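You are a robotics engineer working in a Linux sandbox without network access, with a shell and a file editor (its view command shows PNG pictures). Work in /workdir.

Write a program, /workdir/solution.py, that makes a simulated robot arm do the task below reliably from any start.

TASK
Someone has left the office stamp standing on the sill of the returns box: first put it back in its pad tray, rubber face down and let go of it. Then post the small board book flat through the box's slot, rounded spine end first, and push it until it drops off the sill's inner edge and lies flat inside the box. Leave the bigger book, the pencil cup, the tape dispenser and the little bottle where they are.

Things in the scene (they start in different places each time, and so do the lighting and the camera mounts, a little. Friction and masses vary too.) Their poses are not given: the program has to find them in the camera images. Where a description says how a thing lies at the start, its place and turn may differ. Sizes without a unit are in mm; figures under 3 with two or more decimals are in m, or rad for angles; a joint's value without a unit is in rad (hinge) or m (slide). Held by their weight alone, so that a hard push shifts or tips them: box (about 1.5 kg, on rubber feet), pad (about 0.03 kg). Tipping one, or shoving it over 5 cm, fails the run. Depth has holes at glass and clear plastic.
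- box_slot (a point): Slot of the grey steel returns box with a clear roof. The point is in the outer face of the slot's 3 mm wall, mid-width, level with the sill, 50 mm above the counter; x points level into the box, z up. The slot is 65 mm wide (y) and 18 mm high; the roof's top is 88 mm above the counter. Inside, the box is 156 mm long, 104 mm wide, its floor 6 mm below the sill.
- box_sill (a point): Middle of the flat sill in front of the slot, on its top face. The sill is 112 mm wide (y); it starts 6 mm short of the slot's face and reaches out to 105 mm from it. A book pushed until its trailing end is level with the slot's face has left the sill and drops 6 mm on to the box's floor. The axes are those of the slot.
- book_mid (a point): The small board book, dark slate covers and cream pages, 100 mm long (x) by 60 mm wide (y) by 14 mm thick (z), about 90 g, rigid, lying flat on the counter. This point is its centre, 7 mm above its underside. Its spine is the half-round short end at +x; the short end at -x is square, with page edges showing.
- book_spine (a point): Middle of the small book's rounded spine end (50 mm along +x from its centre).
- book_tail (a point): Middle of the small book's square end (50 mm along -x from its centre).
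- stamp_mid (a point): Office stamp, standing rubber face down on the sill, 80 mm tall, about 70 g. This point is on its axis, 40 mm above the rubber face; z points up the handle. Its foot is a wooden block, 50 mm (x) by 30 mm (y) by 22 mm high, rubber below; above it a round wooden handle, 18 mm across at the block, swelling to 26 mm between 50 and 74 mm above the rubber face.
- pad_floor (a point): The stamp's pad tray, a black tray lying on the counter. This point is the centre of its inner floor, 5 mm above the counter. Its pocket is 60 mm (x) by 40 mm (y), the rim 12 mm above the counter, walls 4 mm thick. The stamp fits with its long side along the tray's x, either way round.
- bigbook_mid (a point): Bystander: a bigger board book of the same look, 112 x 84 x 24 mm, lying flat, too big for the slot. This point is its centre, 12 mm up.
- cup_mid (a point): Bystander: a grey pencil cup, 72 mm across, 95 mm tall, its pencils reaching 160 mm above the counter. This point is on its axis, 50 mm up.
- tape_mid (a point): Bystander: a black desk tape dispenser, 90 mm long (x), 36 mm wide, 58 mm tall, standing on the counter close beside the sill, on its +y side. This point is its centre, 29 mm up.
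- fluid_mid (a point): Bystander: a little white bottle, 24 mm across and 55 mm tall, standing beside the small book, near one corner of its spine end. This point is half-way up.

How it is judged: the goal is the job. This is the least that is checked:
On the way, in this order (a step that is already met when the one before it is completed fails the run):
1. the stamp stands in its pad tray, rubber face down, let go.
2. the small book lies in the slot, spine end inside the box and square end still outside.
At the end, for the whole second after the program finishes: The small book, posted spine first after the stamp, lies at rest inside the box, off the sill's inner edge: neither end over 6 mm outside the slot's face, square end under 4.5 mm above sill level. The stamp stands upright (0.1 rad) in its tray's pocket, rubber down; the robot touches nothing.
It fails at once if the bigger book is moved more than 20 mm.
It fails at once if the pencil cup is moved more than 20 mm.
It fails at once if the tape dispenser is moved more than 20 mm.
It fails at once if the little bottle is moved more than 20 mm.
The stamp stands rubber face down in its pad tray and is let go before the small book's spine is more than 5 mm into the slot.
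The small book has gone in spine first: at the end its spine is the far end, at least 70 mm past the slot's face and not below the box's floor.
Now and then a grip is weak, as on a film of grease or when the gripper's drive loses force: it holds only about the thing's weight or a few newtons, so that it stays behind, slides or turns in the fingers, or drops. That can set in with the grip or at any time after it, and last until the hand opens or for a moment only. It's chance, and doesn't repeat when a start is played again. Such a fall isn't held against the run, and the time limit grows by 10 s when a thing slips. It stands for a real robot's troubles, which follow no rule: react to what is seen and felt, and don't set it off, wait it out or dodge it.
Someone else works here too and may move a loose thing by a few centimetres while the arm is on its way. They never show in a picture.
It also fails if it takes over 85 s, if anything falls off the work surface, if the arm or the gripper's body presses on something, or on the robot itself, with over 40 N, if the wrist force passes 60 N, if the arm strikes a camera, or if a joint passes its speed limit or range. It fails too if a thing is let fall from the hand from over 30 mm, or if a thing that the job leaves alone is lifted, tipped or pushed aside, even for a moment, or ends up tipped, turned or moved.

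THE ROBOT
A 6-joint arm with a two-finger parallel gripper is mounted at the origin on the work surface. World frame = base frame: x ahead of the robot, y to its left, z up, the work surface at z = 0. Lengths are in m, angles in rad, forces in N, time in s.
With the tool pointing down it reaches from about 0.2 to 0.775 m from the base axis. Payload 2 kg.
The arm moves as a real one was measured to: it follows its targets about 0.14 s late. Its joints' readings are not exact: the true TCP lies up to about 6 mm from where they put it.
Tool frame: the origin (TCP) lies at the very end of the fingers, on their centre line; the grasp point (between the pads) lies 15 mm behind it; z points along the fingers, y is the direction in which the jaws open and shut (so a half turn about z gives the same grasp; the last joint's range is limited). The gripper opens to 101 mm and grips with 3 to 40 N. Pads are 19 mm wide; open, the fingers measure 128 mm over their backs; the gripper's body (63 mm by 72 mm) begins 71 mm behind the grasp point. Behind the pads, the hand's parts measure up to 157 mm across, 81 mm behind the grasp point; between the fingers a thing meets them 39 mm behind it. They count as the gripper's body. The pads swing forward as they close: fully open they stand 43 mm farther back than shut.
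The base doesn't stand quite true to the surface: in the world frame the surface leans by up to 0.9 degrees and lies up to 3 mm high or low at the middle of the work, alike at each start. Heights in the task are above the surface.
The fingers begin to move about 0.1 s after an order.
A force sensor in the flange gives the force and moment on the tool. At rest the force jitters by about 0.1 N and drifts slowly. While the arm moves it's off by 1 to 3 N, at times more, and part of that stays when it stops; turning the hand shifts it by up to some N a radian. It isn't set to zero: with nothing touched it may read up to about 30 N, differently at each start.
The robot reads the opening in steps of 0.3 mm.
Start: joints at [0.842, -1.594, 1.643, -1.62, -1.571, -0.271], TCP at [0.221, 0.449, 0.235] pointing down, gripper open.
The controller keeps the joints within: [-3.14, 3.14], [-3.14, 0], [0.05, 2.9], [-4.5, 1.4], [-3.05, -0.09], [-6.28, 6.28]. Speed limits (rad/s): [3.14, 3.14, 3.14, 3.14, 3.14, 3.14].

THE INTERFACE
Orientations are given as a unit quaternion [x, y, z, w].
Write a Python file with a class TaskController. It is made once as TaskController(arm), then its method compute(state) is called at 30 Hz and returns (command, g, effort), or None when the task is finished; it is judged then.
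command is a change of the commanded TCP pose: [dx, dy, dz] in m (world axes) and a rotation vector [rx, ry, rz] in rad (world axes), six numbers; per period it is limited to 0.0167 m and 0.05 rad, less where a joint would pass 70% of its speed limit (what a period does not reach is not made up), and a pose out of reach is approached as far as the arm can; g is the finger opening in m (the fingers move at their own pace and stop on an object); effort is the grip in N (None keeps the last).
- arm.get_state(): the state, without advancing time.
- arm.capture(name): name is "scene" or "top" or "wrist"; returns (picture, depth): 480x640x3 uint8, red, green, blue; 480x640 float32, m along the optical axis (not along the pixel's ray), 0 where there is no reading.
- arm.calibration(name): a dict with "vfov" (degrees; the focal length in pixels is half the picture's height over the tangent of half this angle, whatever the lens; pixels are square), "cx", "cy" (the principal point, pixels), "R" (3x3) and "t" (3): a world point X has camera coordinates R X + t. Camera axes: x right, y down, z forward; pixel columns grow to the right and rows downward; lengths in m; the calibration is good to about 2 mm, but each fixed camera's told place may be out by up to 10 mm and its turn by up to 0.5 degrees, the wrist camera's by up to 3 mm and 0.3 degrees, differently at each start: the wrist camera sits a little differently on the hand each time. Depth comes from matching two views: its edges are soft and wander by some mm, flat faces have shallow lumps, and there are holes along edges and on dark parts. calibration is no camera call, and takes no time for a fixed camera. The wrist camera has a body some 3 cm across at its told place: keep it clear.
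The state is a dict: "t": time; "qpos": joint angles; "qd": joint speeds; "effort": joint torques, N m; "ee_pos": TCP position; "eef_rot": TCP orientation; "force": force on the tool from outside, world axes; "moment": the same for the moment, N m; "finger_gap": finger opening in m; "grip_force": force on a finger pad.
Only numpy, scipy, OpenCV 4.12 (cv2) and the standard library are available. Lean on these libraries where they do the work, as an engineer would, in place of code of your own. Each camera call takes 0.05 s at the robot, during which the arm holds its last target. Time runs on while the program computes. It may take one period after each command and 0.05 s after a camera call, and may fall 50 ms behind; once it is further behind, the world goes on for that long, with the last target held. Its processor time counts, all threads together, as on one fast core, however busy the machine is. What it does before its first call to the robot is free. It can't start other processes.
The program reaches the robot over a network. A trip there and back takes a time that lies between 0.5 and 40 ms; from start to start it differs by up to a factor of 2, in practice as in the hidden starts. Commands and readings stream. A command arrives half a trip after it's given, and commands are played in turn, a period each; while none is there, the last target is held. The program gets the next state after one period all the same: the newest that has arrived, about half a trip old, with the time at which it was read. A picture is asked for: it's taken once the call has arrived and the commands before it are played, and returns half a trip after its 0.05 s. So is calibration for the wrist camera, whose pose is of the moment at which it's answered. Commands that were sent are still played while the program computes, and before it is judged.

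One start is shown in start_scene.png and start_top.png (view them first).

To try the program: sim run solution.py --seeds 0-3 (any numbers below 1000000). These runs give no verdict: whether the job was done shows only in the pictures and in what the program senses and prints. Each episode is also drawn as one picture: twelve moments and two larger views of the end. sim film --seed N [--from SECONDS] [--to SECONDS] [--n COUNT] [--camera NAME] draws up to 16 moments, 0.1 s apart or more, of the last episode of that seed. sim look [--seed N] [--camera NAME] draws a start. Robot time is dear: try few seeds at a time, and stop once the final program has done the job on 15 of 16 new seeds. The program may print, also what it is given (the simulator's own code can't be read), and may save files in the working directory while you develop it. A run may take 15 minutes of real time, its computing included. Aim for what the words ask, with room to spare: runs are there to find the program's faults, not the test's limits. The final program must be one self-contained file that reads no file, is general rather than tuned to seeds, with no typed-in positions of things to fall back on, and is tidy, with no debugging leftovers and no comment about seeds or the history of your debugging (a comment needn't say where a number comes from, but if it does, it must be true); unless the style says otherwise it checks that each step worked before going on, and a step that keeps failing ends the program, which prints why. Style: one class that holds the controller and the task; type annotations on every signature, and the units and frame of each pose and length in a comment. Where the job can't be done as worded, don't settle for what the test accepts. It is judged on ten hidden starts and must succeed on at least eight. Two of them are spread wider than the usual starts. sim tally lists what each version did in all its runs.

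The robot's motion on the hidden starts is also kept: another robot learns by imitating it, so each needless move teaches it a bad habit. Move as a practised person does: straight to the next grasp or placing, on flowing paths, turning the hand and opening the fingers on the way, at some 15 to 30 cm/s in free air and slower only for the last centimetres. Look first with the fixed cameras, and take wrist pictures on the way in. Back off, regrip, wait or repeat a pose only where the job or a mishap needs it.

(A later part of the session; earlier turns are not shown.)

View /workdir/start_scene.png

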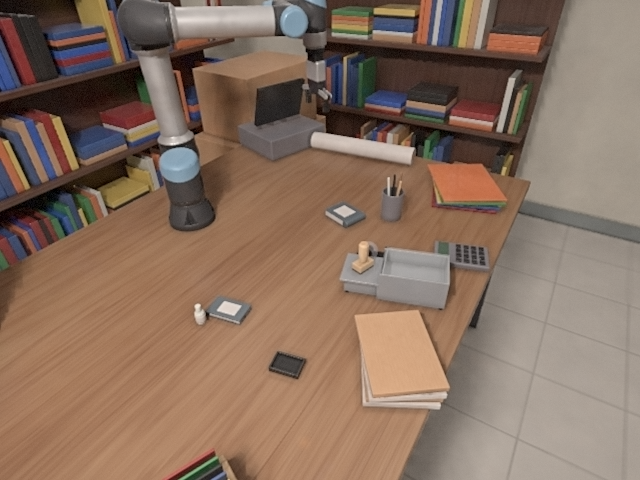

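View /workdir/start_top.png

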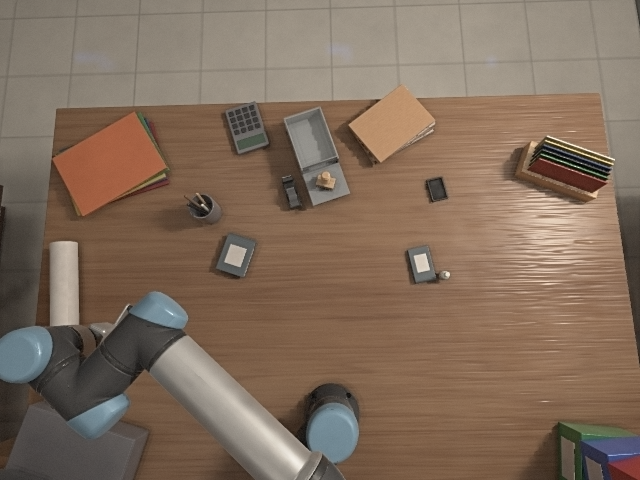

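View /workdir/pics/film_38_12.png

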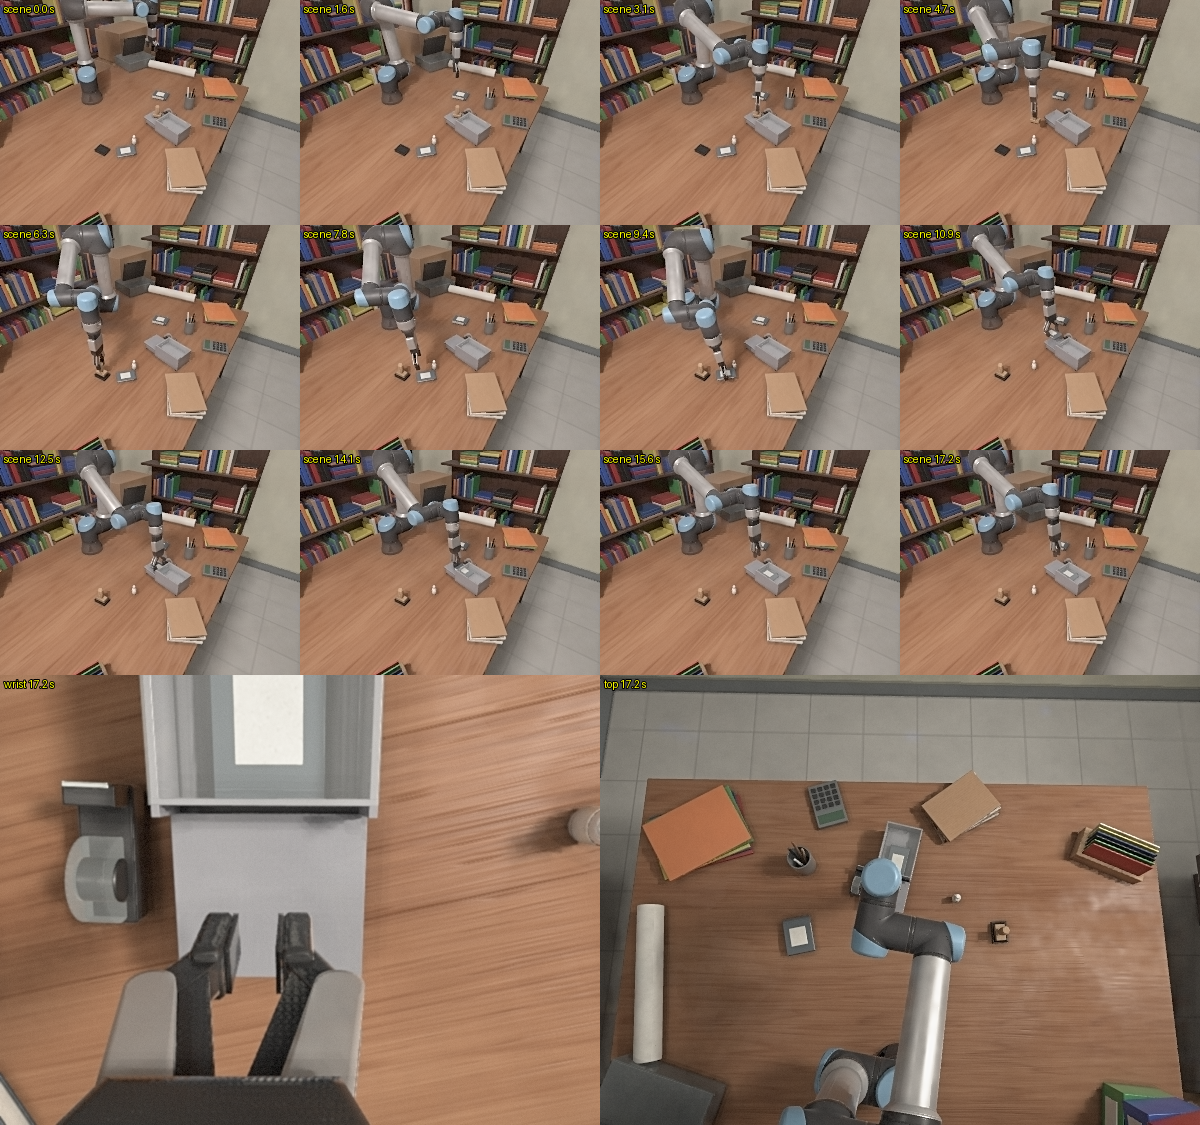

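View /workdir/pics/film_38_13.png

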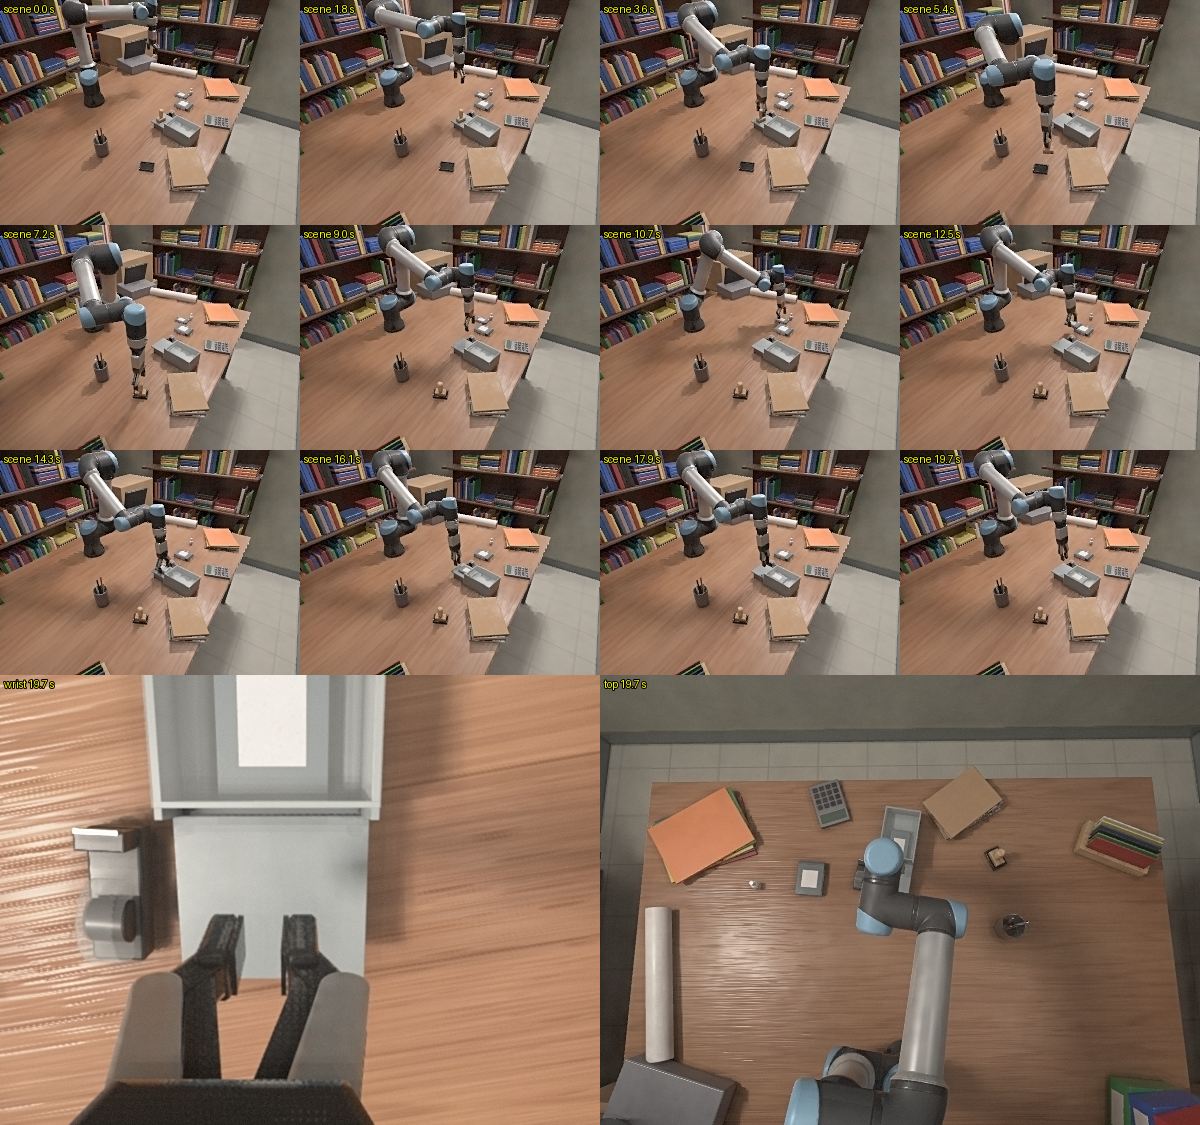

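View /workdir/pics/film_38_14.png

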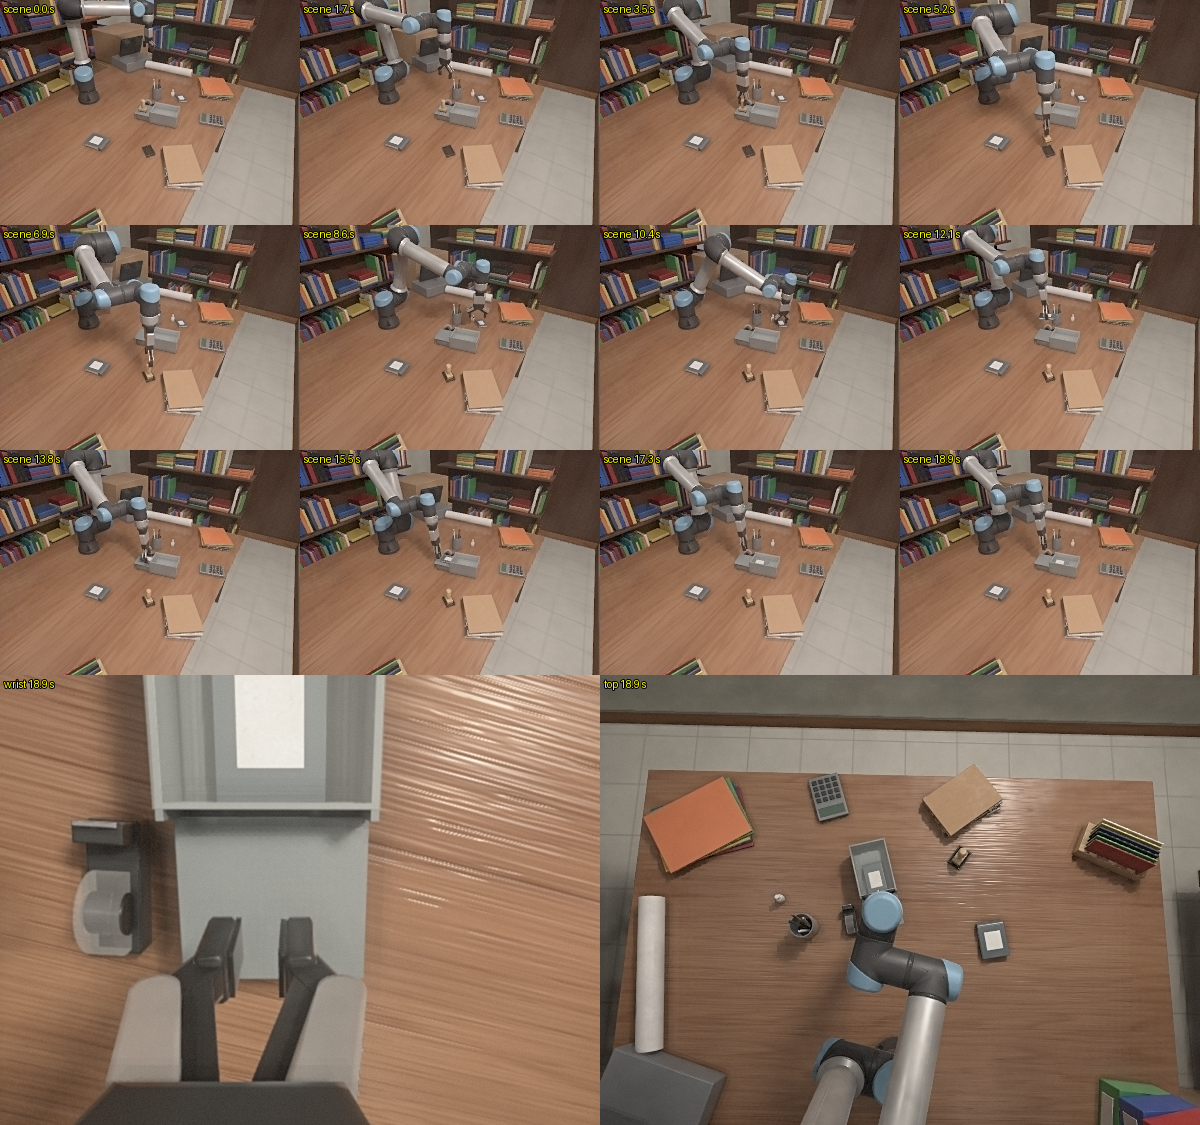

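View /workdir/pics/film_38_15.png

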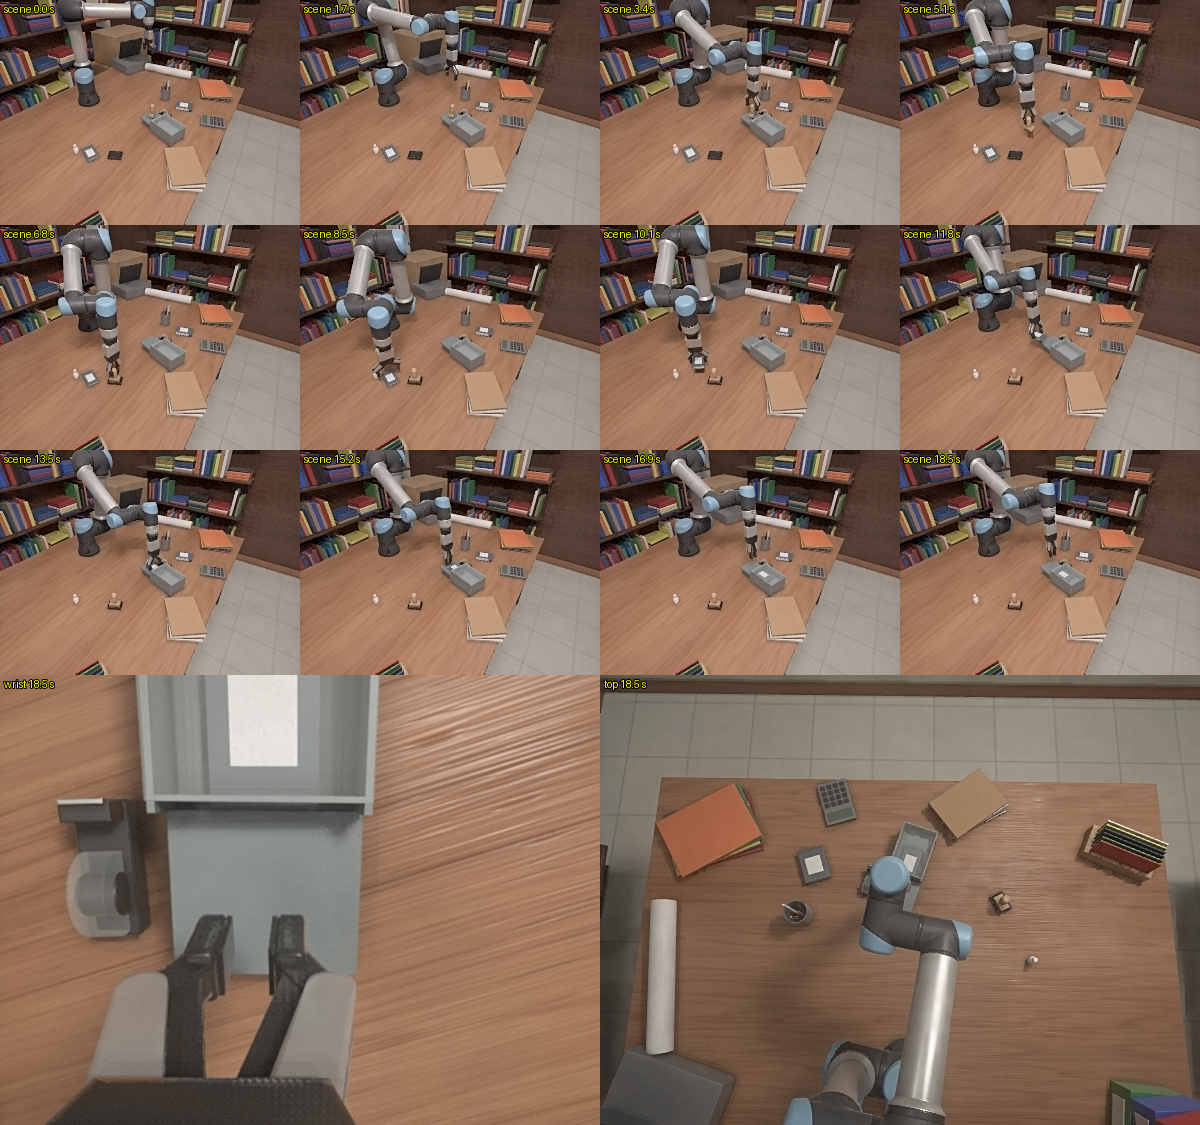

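```bash
cd /workdir && sim run solution.py --seeds 16-19
```

```text
seed 16: ran (18.25 s, 0.07 s of it while the program computed)
  peaks (forces smoothed over 0.04 s; joint_speed as a share of its limit): {'wrist_N': 3.98, 'joint_speed': 0.52}; upsets: ['pad was moved 20 mm at 4.8 s']
  printed:
    Done: the stamp is in its tray and the book is in the box.
seed 17: ran (18.57 s, 0.09 s of it while the program computed)
  peaks (forces smoothed over 0.04 s; joint_speed as a share of its limit): {'wrist_N': 3.9, 'joint_speed': 0.35}
  printed:
    Done: the stamp is in its tray and the book is in the box.
seed 18: ran (20.44 s, 0.09 s of it while the program computed)
  peaks (forces smoothed over 0.04 s; joint_speed as a share of its limit): {'wrist_N': 3.12, 'joint_speed': 0.4}; upsets: ['pad was moved 35 mm at 5.2 s']
  printed:
    Done: the stamp is in its tray and the book is in the box.
seed 19: ran (18.17 s, 0.1 s of it while the program computed)
  peaks (forces smoothed over 0.04 s; joint_speed as a share of its limit): {'wrist_N': 4.3, 'joint_speed': 0.37}
  printed:
    Done: the stamp is in its tray and the book is in the box.
seed 16 drawn, picture: /workdir/pics/film_42_16.png
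seed 17 drawn, picture: /workdir/pics/film_42_17.png
seed 18 drawn, picture: /workdir/pics/film_42_18.png
seed 19 drawn, picture: /workdir/pics/film_42_19.png
4 run
```

```bash
cd /workdir && cat > ends.py <<'E'
import sys,cv2,numpy as np
ims=[cv2.imread(f)[450:] for f in sys.argv[1:]]
cv2.imwrite('pics/a.png',np.vstack([np.hstack(ims[i:i+2]) for i in range(0,len(ims),2)]))
E
python3 ends.py pics/film_42_1[6-9].png
```

View /workdir/pics/a.png

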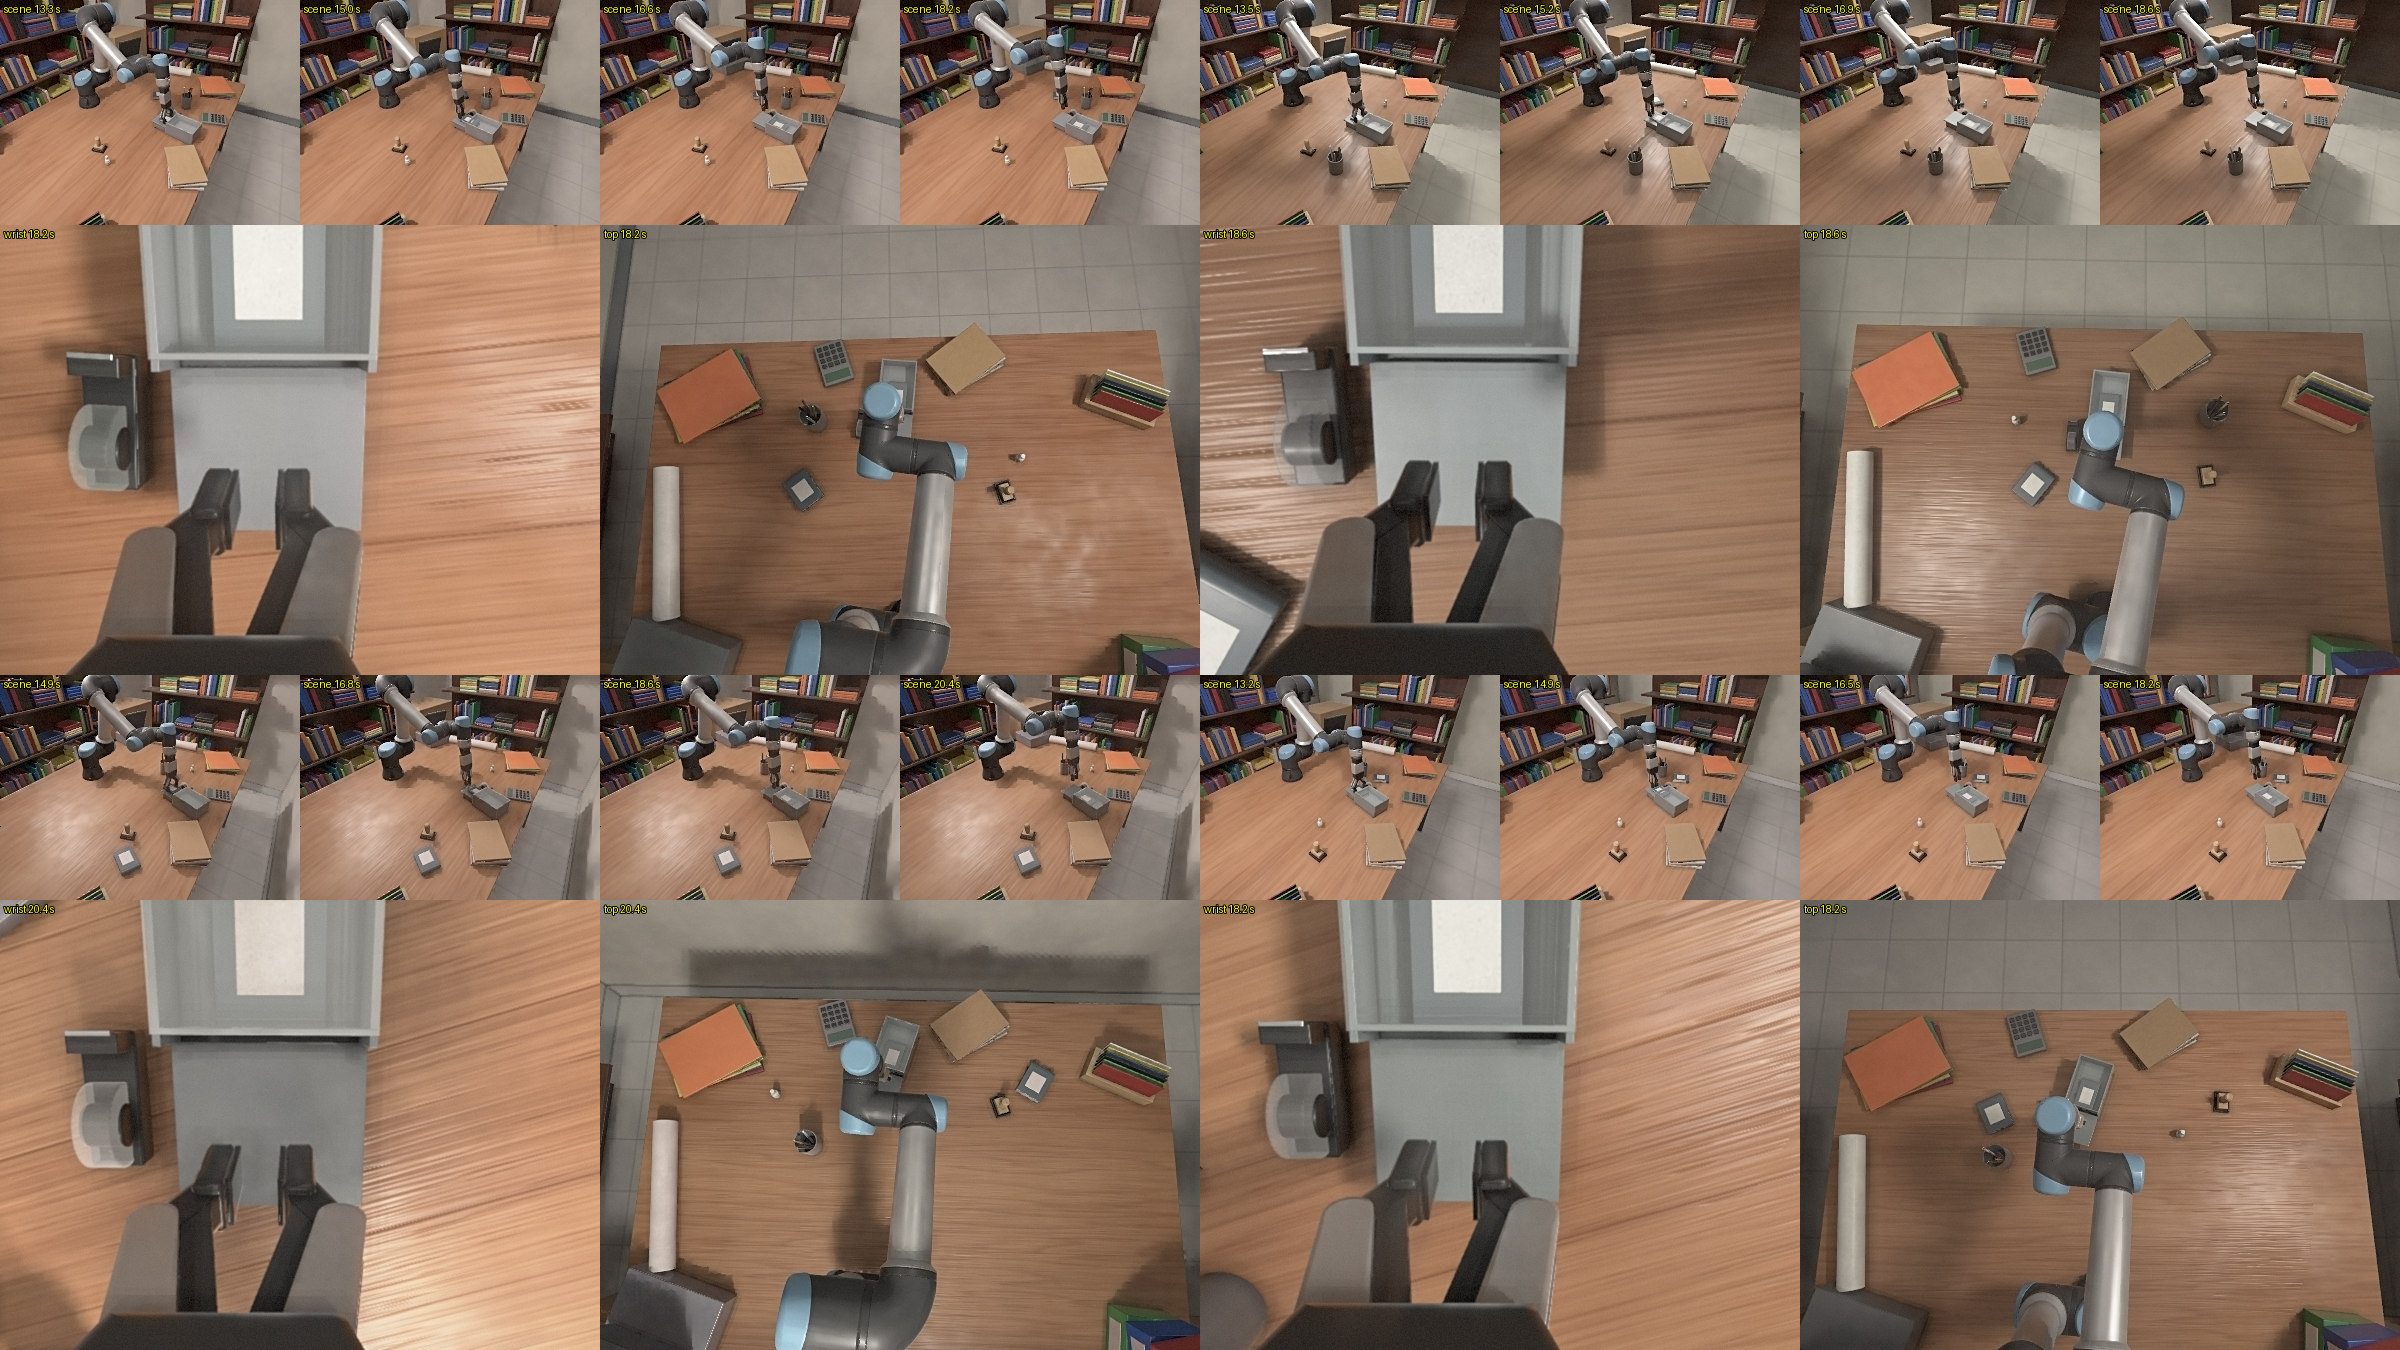

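```bash
cd /workdir && sim run solution.py --seeds 20-23 | tee /tmp/o.txt; python3 ends.py $(grep -o '/workdir/pics/film[^ ]*' /tmp/o.txt)
```

View /workdir/pics/a.png

```text
seed 20: ran (18.31 s, 0.09 s of it while the program computed)
  peaks (forces smoothed over 0.04 s; joint_speed as a share of its limit): {'wrist_N': 5.52, 'joint_speed': 0.32}; upsets: ['pad was moved 26 mm at 4.4 s']
  printed:
    Done: the stamp is in its tray and the book is in the box.
seed 21: ran (18.95 s, 0.07 s of it while the program computed)
  peaks (forces smoothed over 0.04 s; joint_speed as a share of its limit): {'wrist_N': 3.01, 'joint_speed': 0.5}
  printed:
    Done: the stamp is in its tray and the book is in the box.
seed 22: ran (18.33 s, 0.08 s of it while the program computed)
  peaks (forces smoothed over 0.04 s; joint_speed as a share of its limit): {'wrist_N': 4.26, 'joint_speed': 0.56}
  printed:
    Done: the stamp is in its tray and the book is in the box.
seed 23: ran (18.12 s, 0.1 s of it while the program computed)
  peaks (forces smoothed over 0.04 s; joint_speed as a share of its limit): {'wrist_N': 3.06, 'joint_speed': 0.42}; upsets: ['pad was moved 27 mm at 1.3 s']
  printed:
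    Done: the stamp is in its tray and the book is in the box.
seed 20 drawn, picture: /workdir/pics/film_46_20.png
seed 21 drawn, picture: /workdir/pics/film_46_21.png
seed 22 drawn, picture: /workdir/pics/film_46_22.png
seed 23 drawn, picture: /workdir/pics/film_46_23.png
4 run
```

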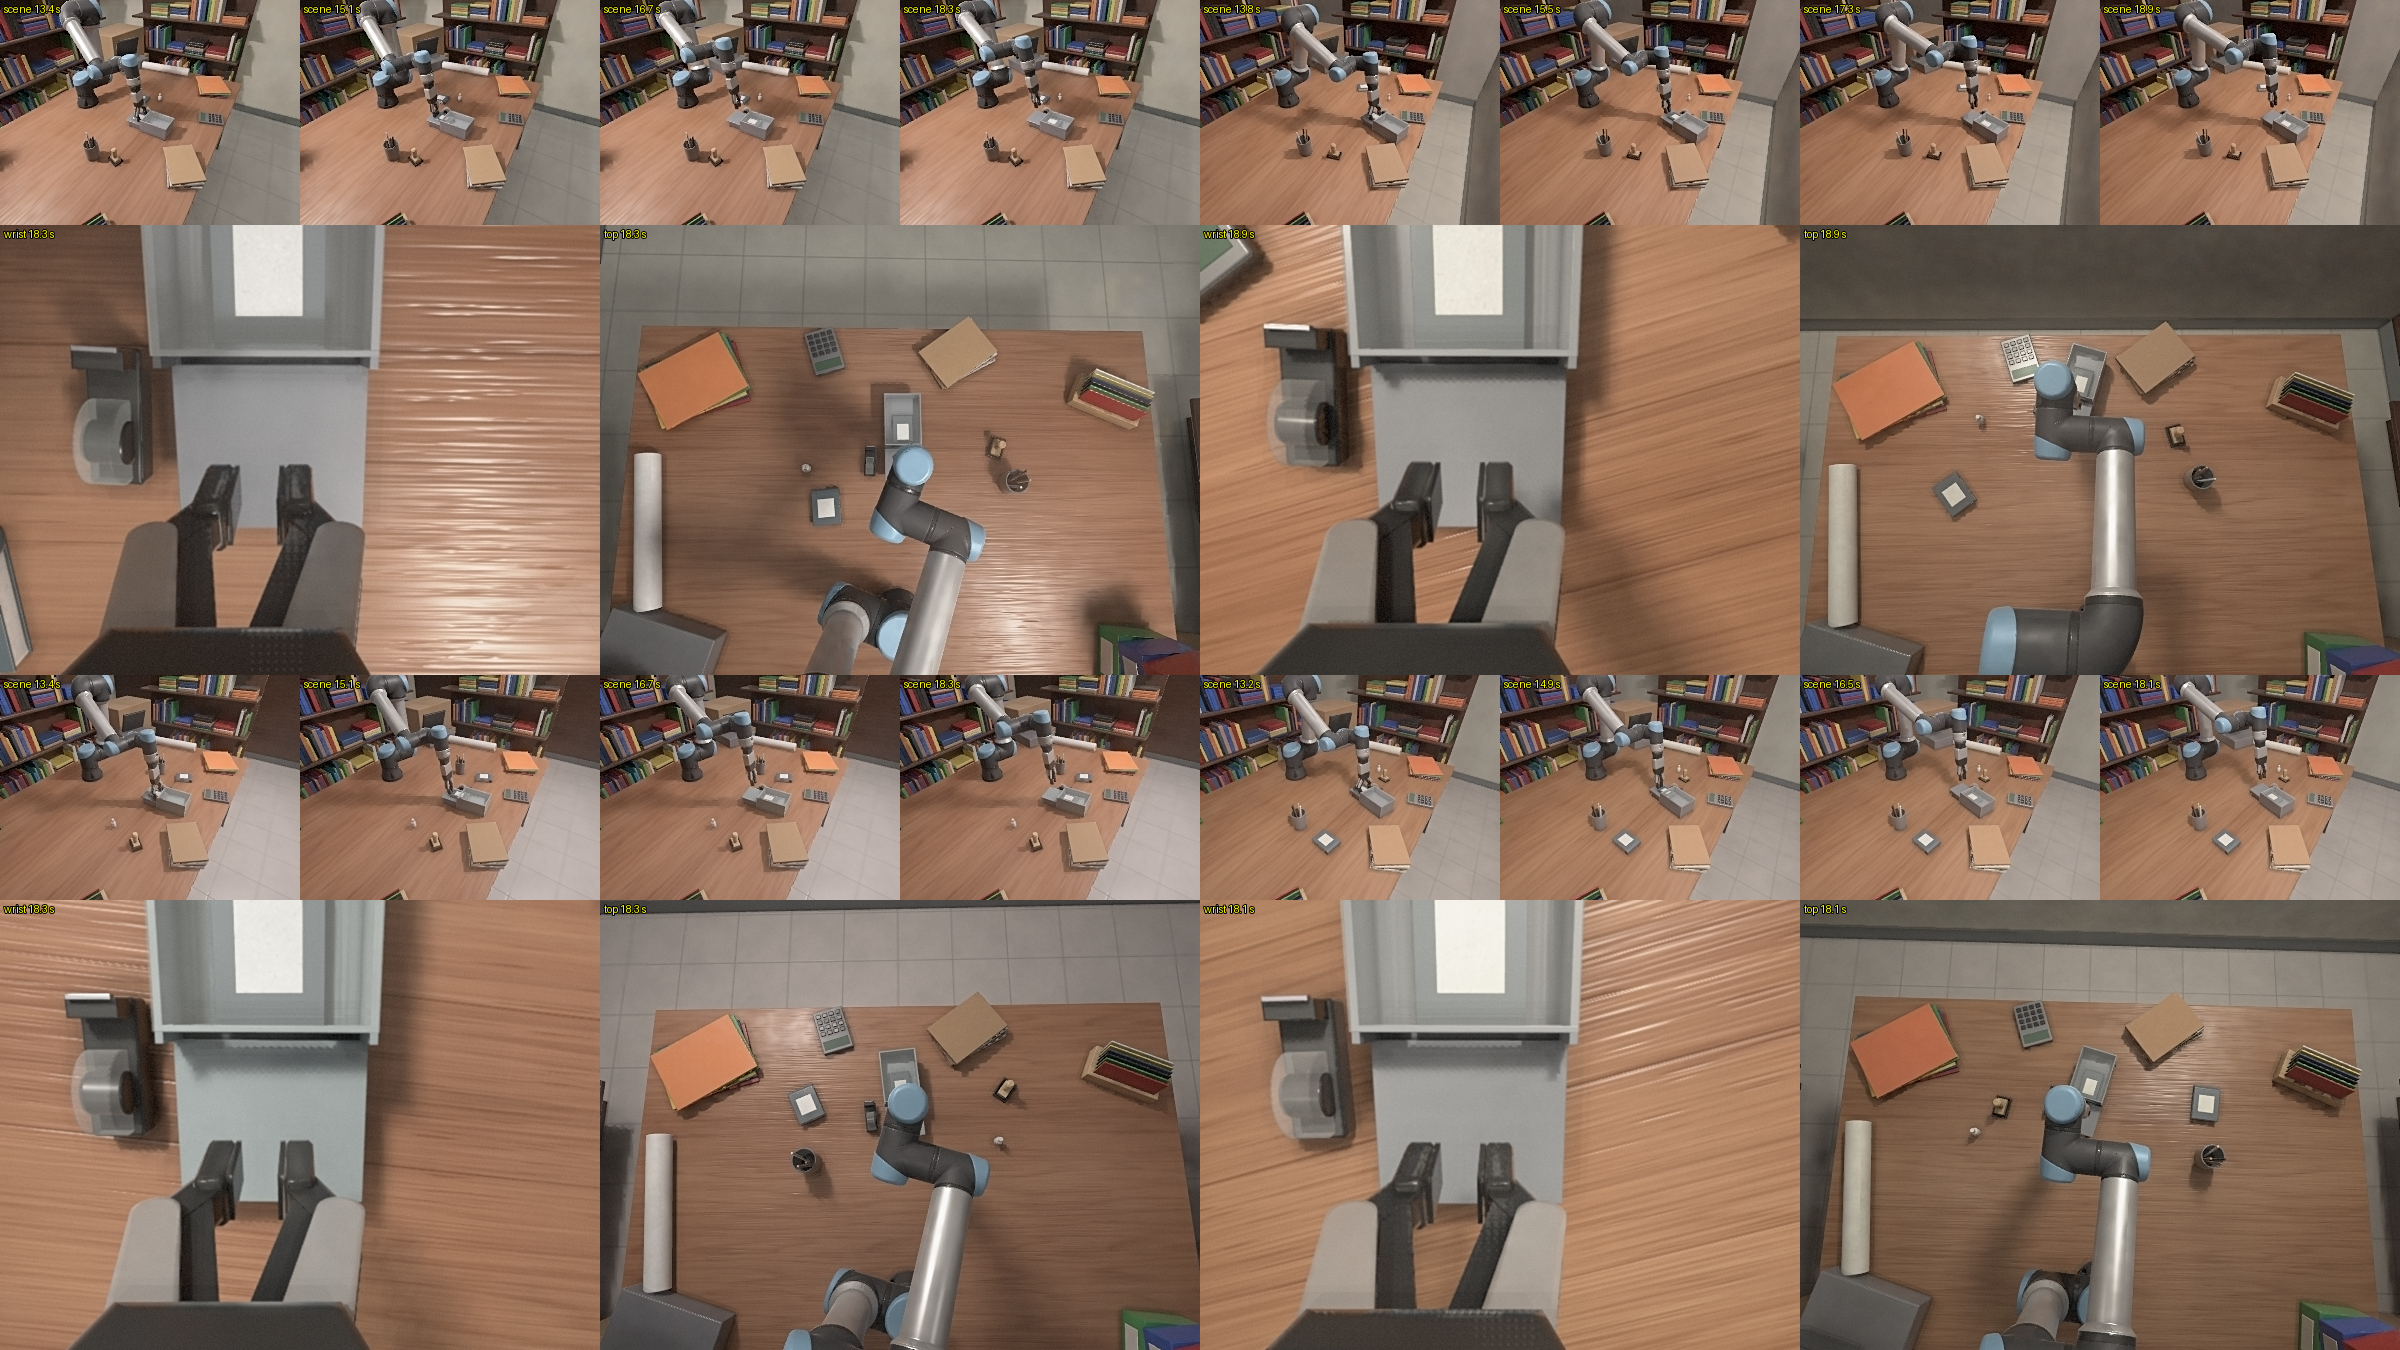

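```bash
cd /workdir && python3 - <<'E'
import cv2,numpy as np
t=[cv2.resize(cv2.imread(f'pics/film_46_{k}.png')[675+60:675+190,130:400],None,fx=3,fy=3,interpolation=cv2.INTER_CUBIC) for k in (20,21,22,23)]
cv2.imwrite('pics/b.png',np.vstack([np.hstack(t[:2]),np.hstack(t[2:])]))
E
sim run solution.py --seeds 24-27 | tee /tmp/o.txt; python3 ends.py $(grep -o '/workdir/pics/film[^ ]*' /tmp/o.txt)
```

View /workdir/pics/b.png

View /workdir/pics/a.png

```text
seed 24: ran (18.59 s, 0.09 s of it while the program computed)
  peaks (forces smoothed over 0.04 s; joint_speed as a share of its limit): {'wrist_N': 3.7, 'joint_speed': 0.32}; upsets: ['pad was moved 35 mm at 4.5 s']
  printed:
    Done: the stamp is in its tray and the book is in the box.
seed 25: ran (19.47 s, 0.07 s of it while the program computed)
  peaks (forces smoothed over 0.04 s; joint_speed as a share of its limit): {'wrist_N': 3.89, 'joint_speed': 0.64}
  printed:
    Done: the stamp is in its tray and the book is in the box.
seed 26: ran (19.62 s, 0.08 s of it while the program computed)
  peaks (forces smoothed over 0.04 s; joint_speed as a share of its limit): {'wrist_N': 3.51, 'joint_speed': 0.35}
  printed:
    Done: the stamp is in its tray and the book is in the box.
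seed 27: ran (18.1 s, 0.07 s of it while the program computed)
  peaks (forces smoothed over 0.04 s; joint_speed as a share of its limit): {'wrist_N': 3.23, 'joint_speed': 0.47}; upsets: ['pad was moved 32 mm at 4.7 s']
  printed:
    Done: the stamp is in its tray and the book is in the box.
seed 24 drawn, picture: /workdir/pics/film_50_24.png
seed 25 drawn, picture: /workdir/pics/film_50_25.png
seed 26 drawn, picture: /workdir/pics/film_50_26.png
seed 27 drawn, picture: /workdir/pics/film_50_27.png
4 run
```

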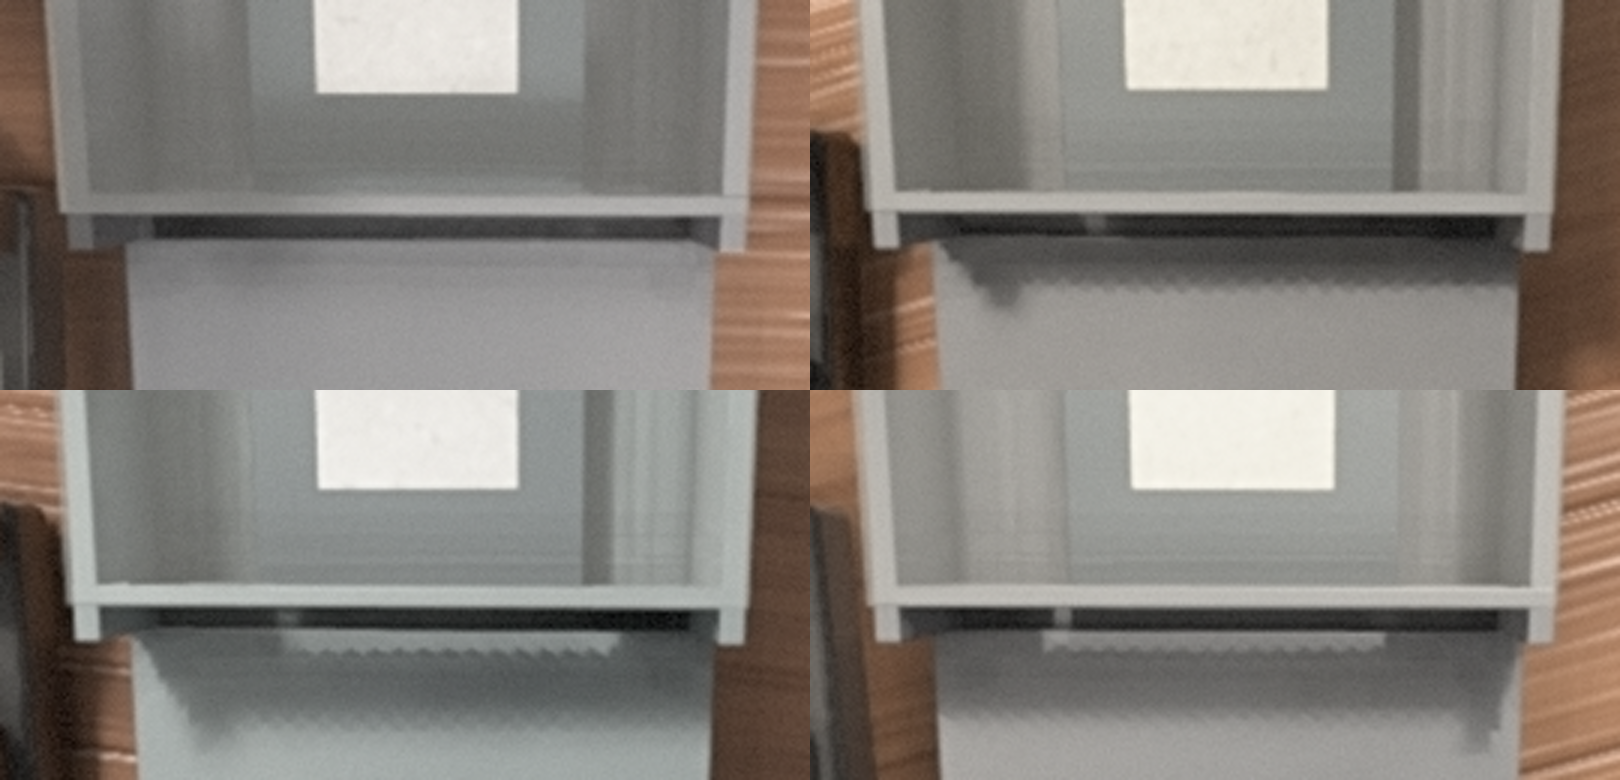

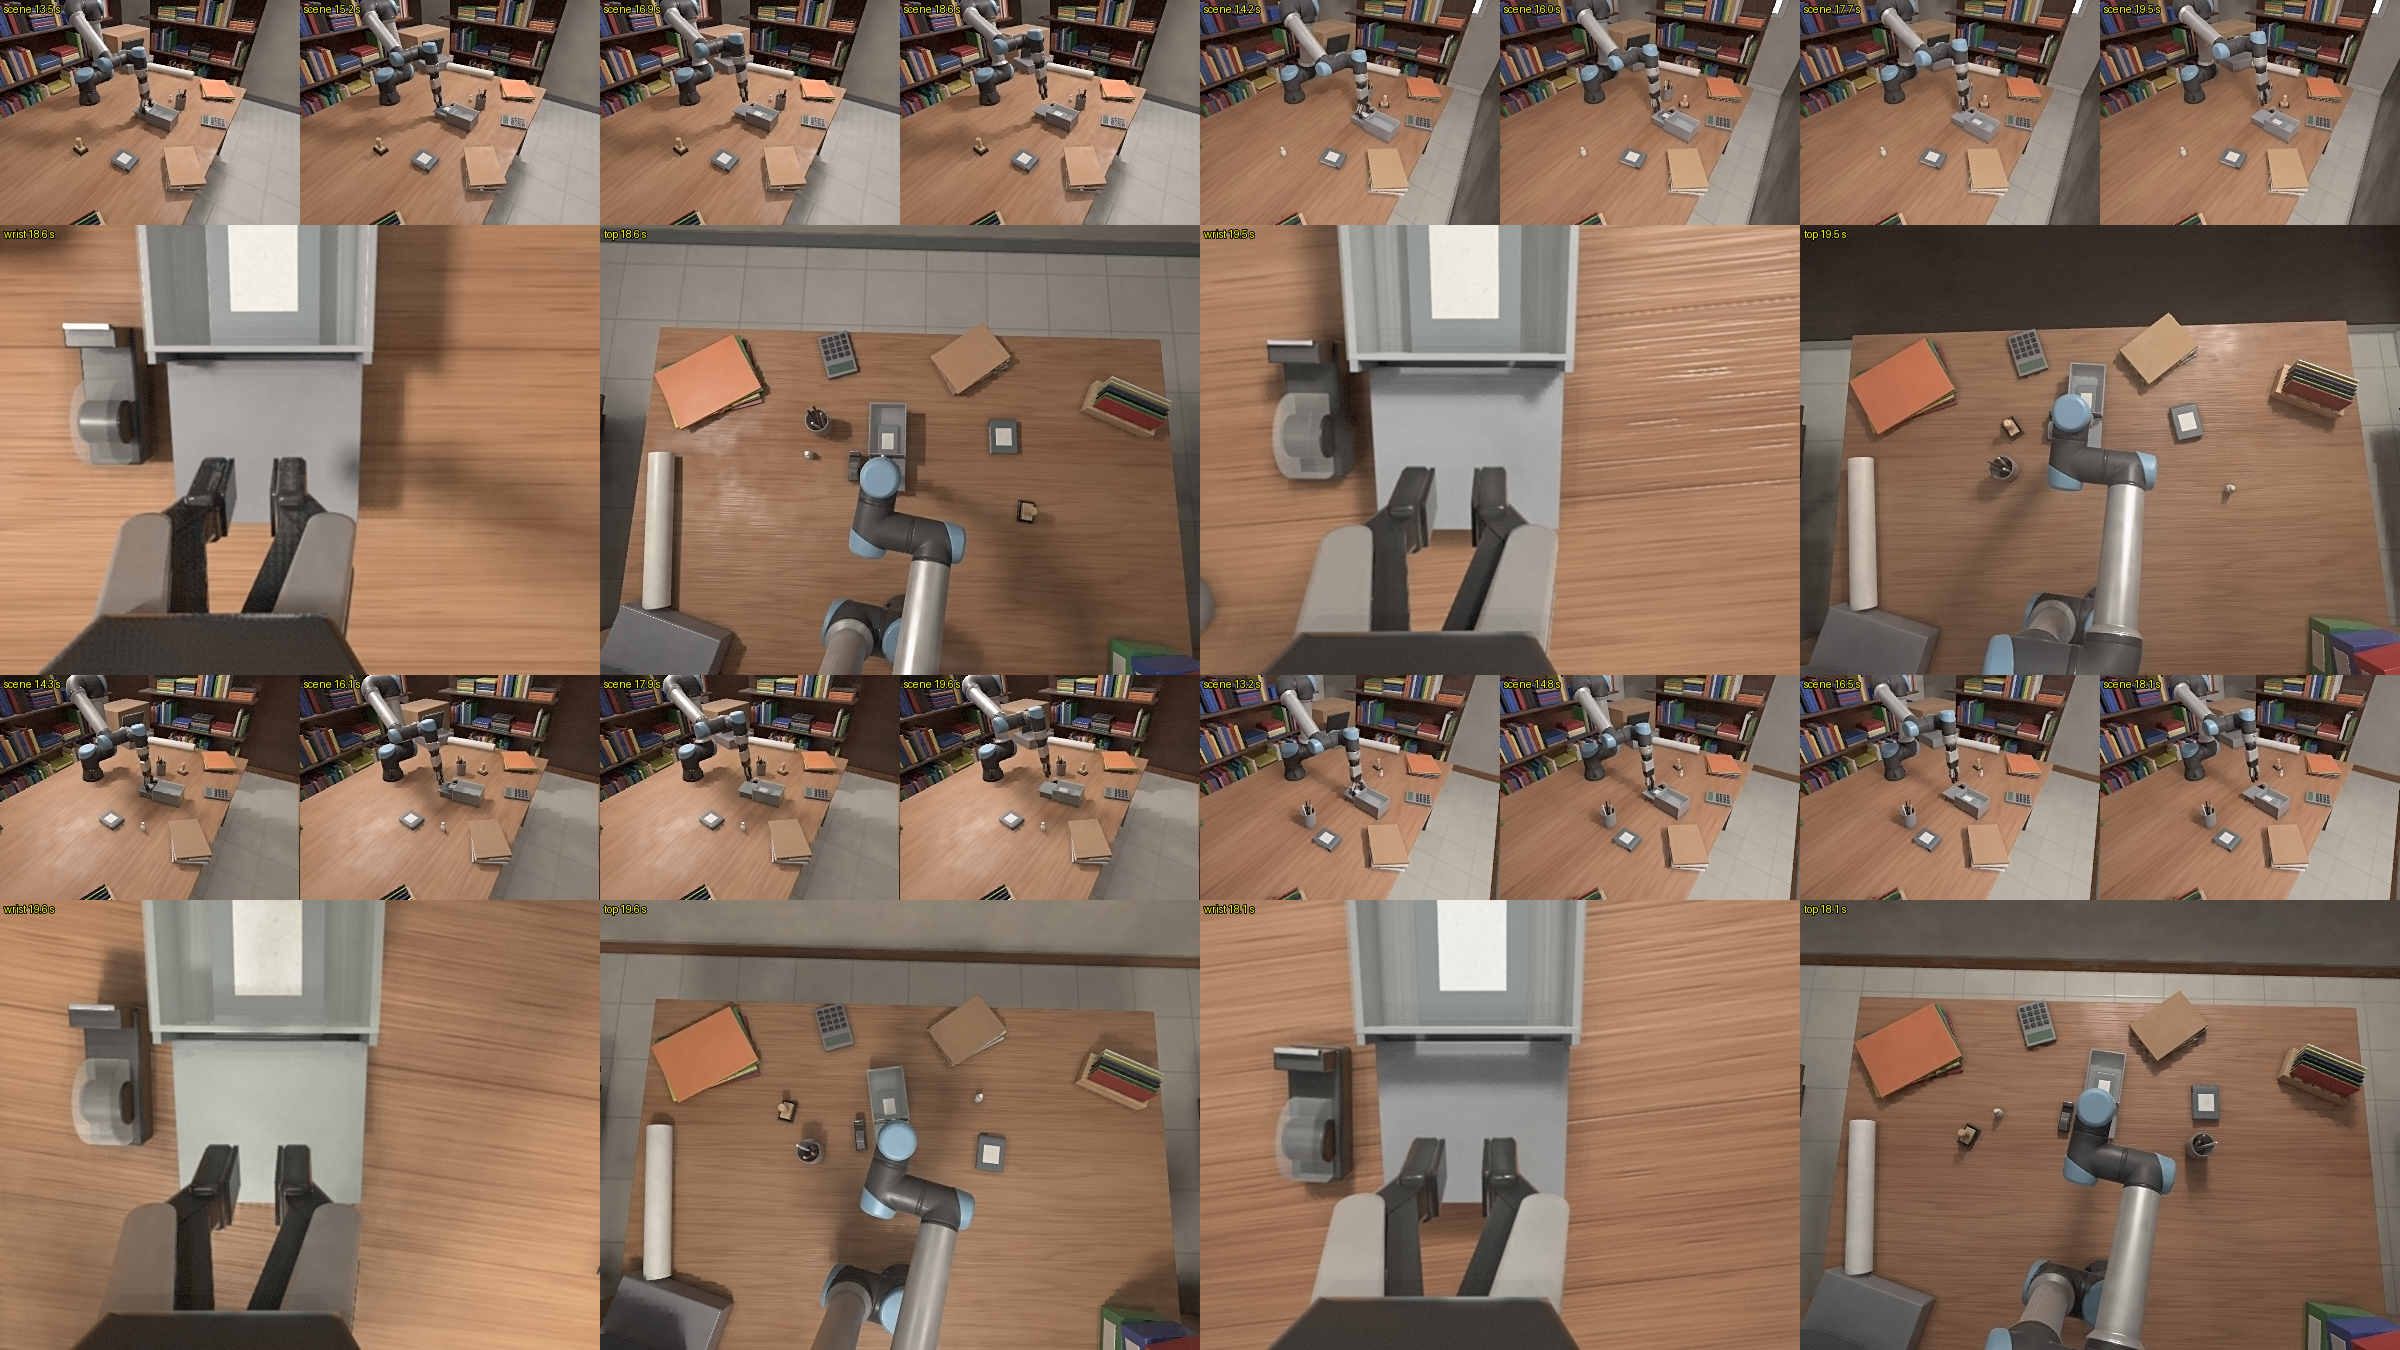

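```bash
cd /workdir && md5sum solution.py && sim tally; grep -nEi 'seed|debug|open\(|pickle|imwrite|TODO' solution.py
```

```text
d5decdf78829f104bada624c53483b35  solution.py
versions 1-4: 14 runs
version 5, dev.py: 1 runs, on seeds 4; peak wrist force 22 N, highest fall 0 mm, largest shift of a thing to be left alone 0 mm
version 6, dev.py: 2 runs, on seeds 0,8; peak wrist force 4 N, highest fall 0 mm, largest shift of a thing to be left alone 0 mm
version 7, dev.py: 8 runs, on seeds 1-7,9; peak wrist force 6 N, highest fall 0 mm, largest shift of a thing to be left alone 0 mm
version 8, dev.py: 1 runs, on seeds 3; peak wrist force 16 N, highest fall 81 mm, largest shift of a thing to be left alone 0 mm
version 9, dev.py: 1 runs, on seeds 3; peak wrist force 14 N, highest fall 58 mm, largest shift of a thing to be left alone 0 mm
version 10, dev.py: 1 runs, on seeds 5; peak wrist force 19 N, highest fall 0 mm, largest shift of a thing to be left alone 0 mm
version 11, dev.py: 1 runs, on seeds 1; peak wrist force 5 N, highest fall 2 mm, largest shift of a thing to be left alone 0 mm
version 12, dev.py: 1 runs, on seeds 5; peak wrist force 19 N, highest fall 1 mm, largest shift of a thing to be left alone 0 mm
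version 13, dev.py: 2 runs, on seeds 0,6; peak wrist force 4 N, highest fall 108 mm, largest shift of a thing to be left alone 63 mm
version 14, dev.py: 1 runs, on seeds 2; peak wrist force 10 N, highest fall 0 mm, largest shift of a thing to be left alone 0 mm
version 15, dev.py: 1 runs, on seeds 9; peak wrist force 4 N, highest fall 0 mm, largest shift of a thing to be left alone 0 mm
version 16, solution.py as it stands: 16 runs, on seeds 12-27; peak wrist force 6 N, highest fall 0 mm, largest shift of a thing to be left alone 0 mm
```

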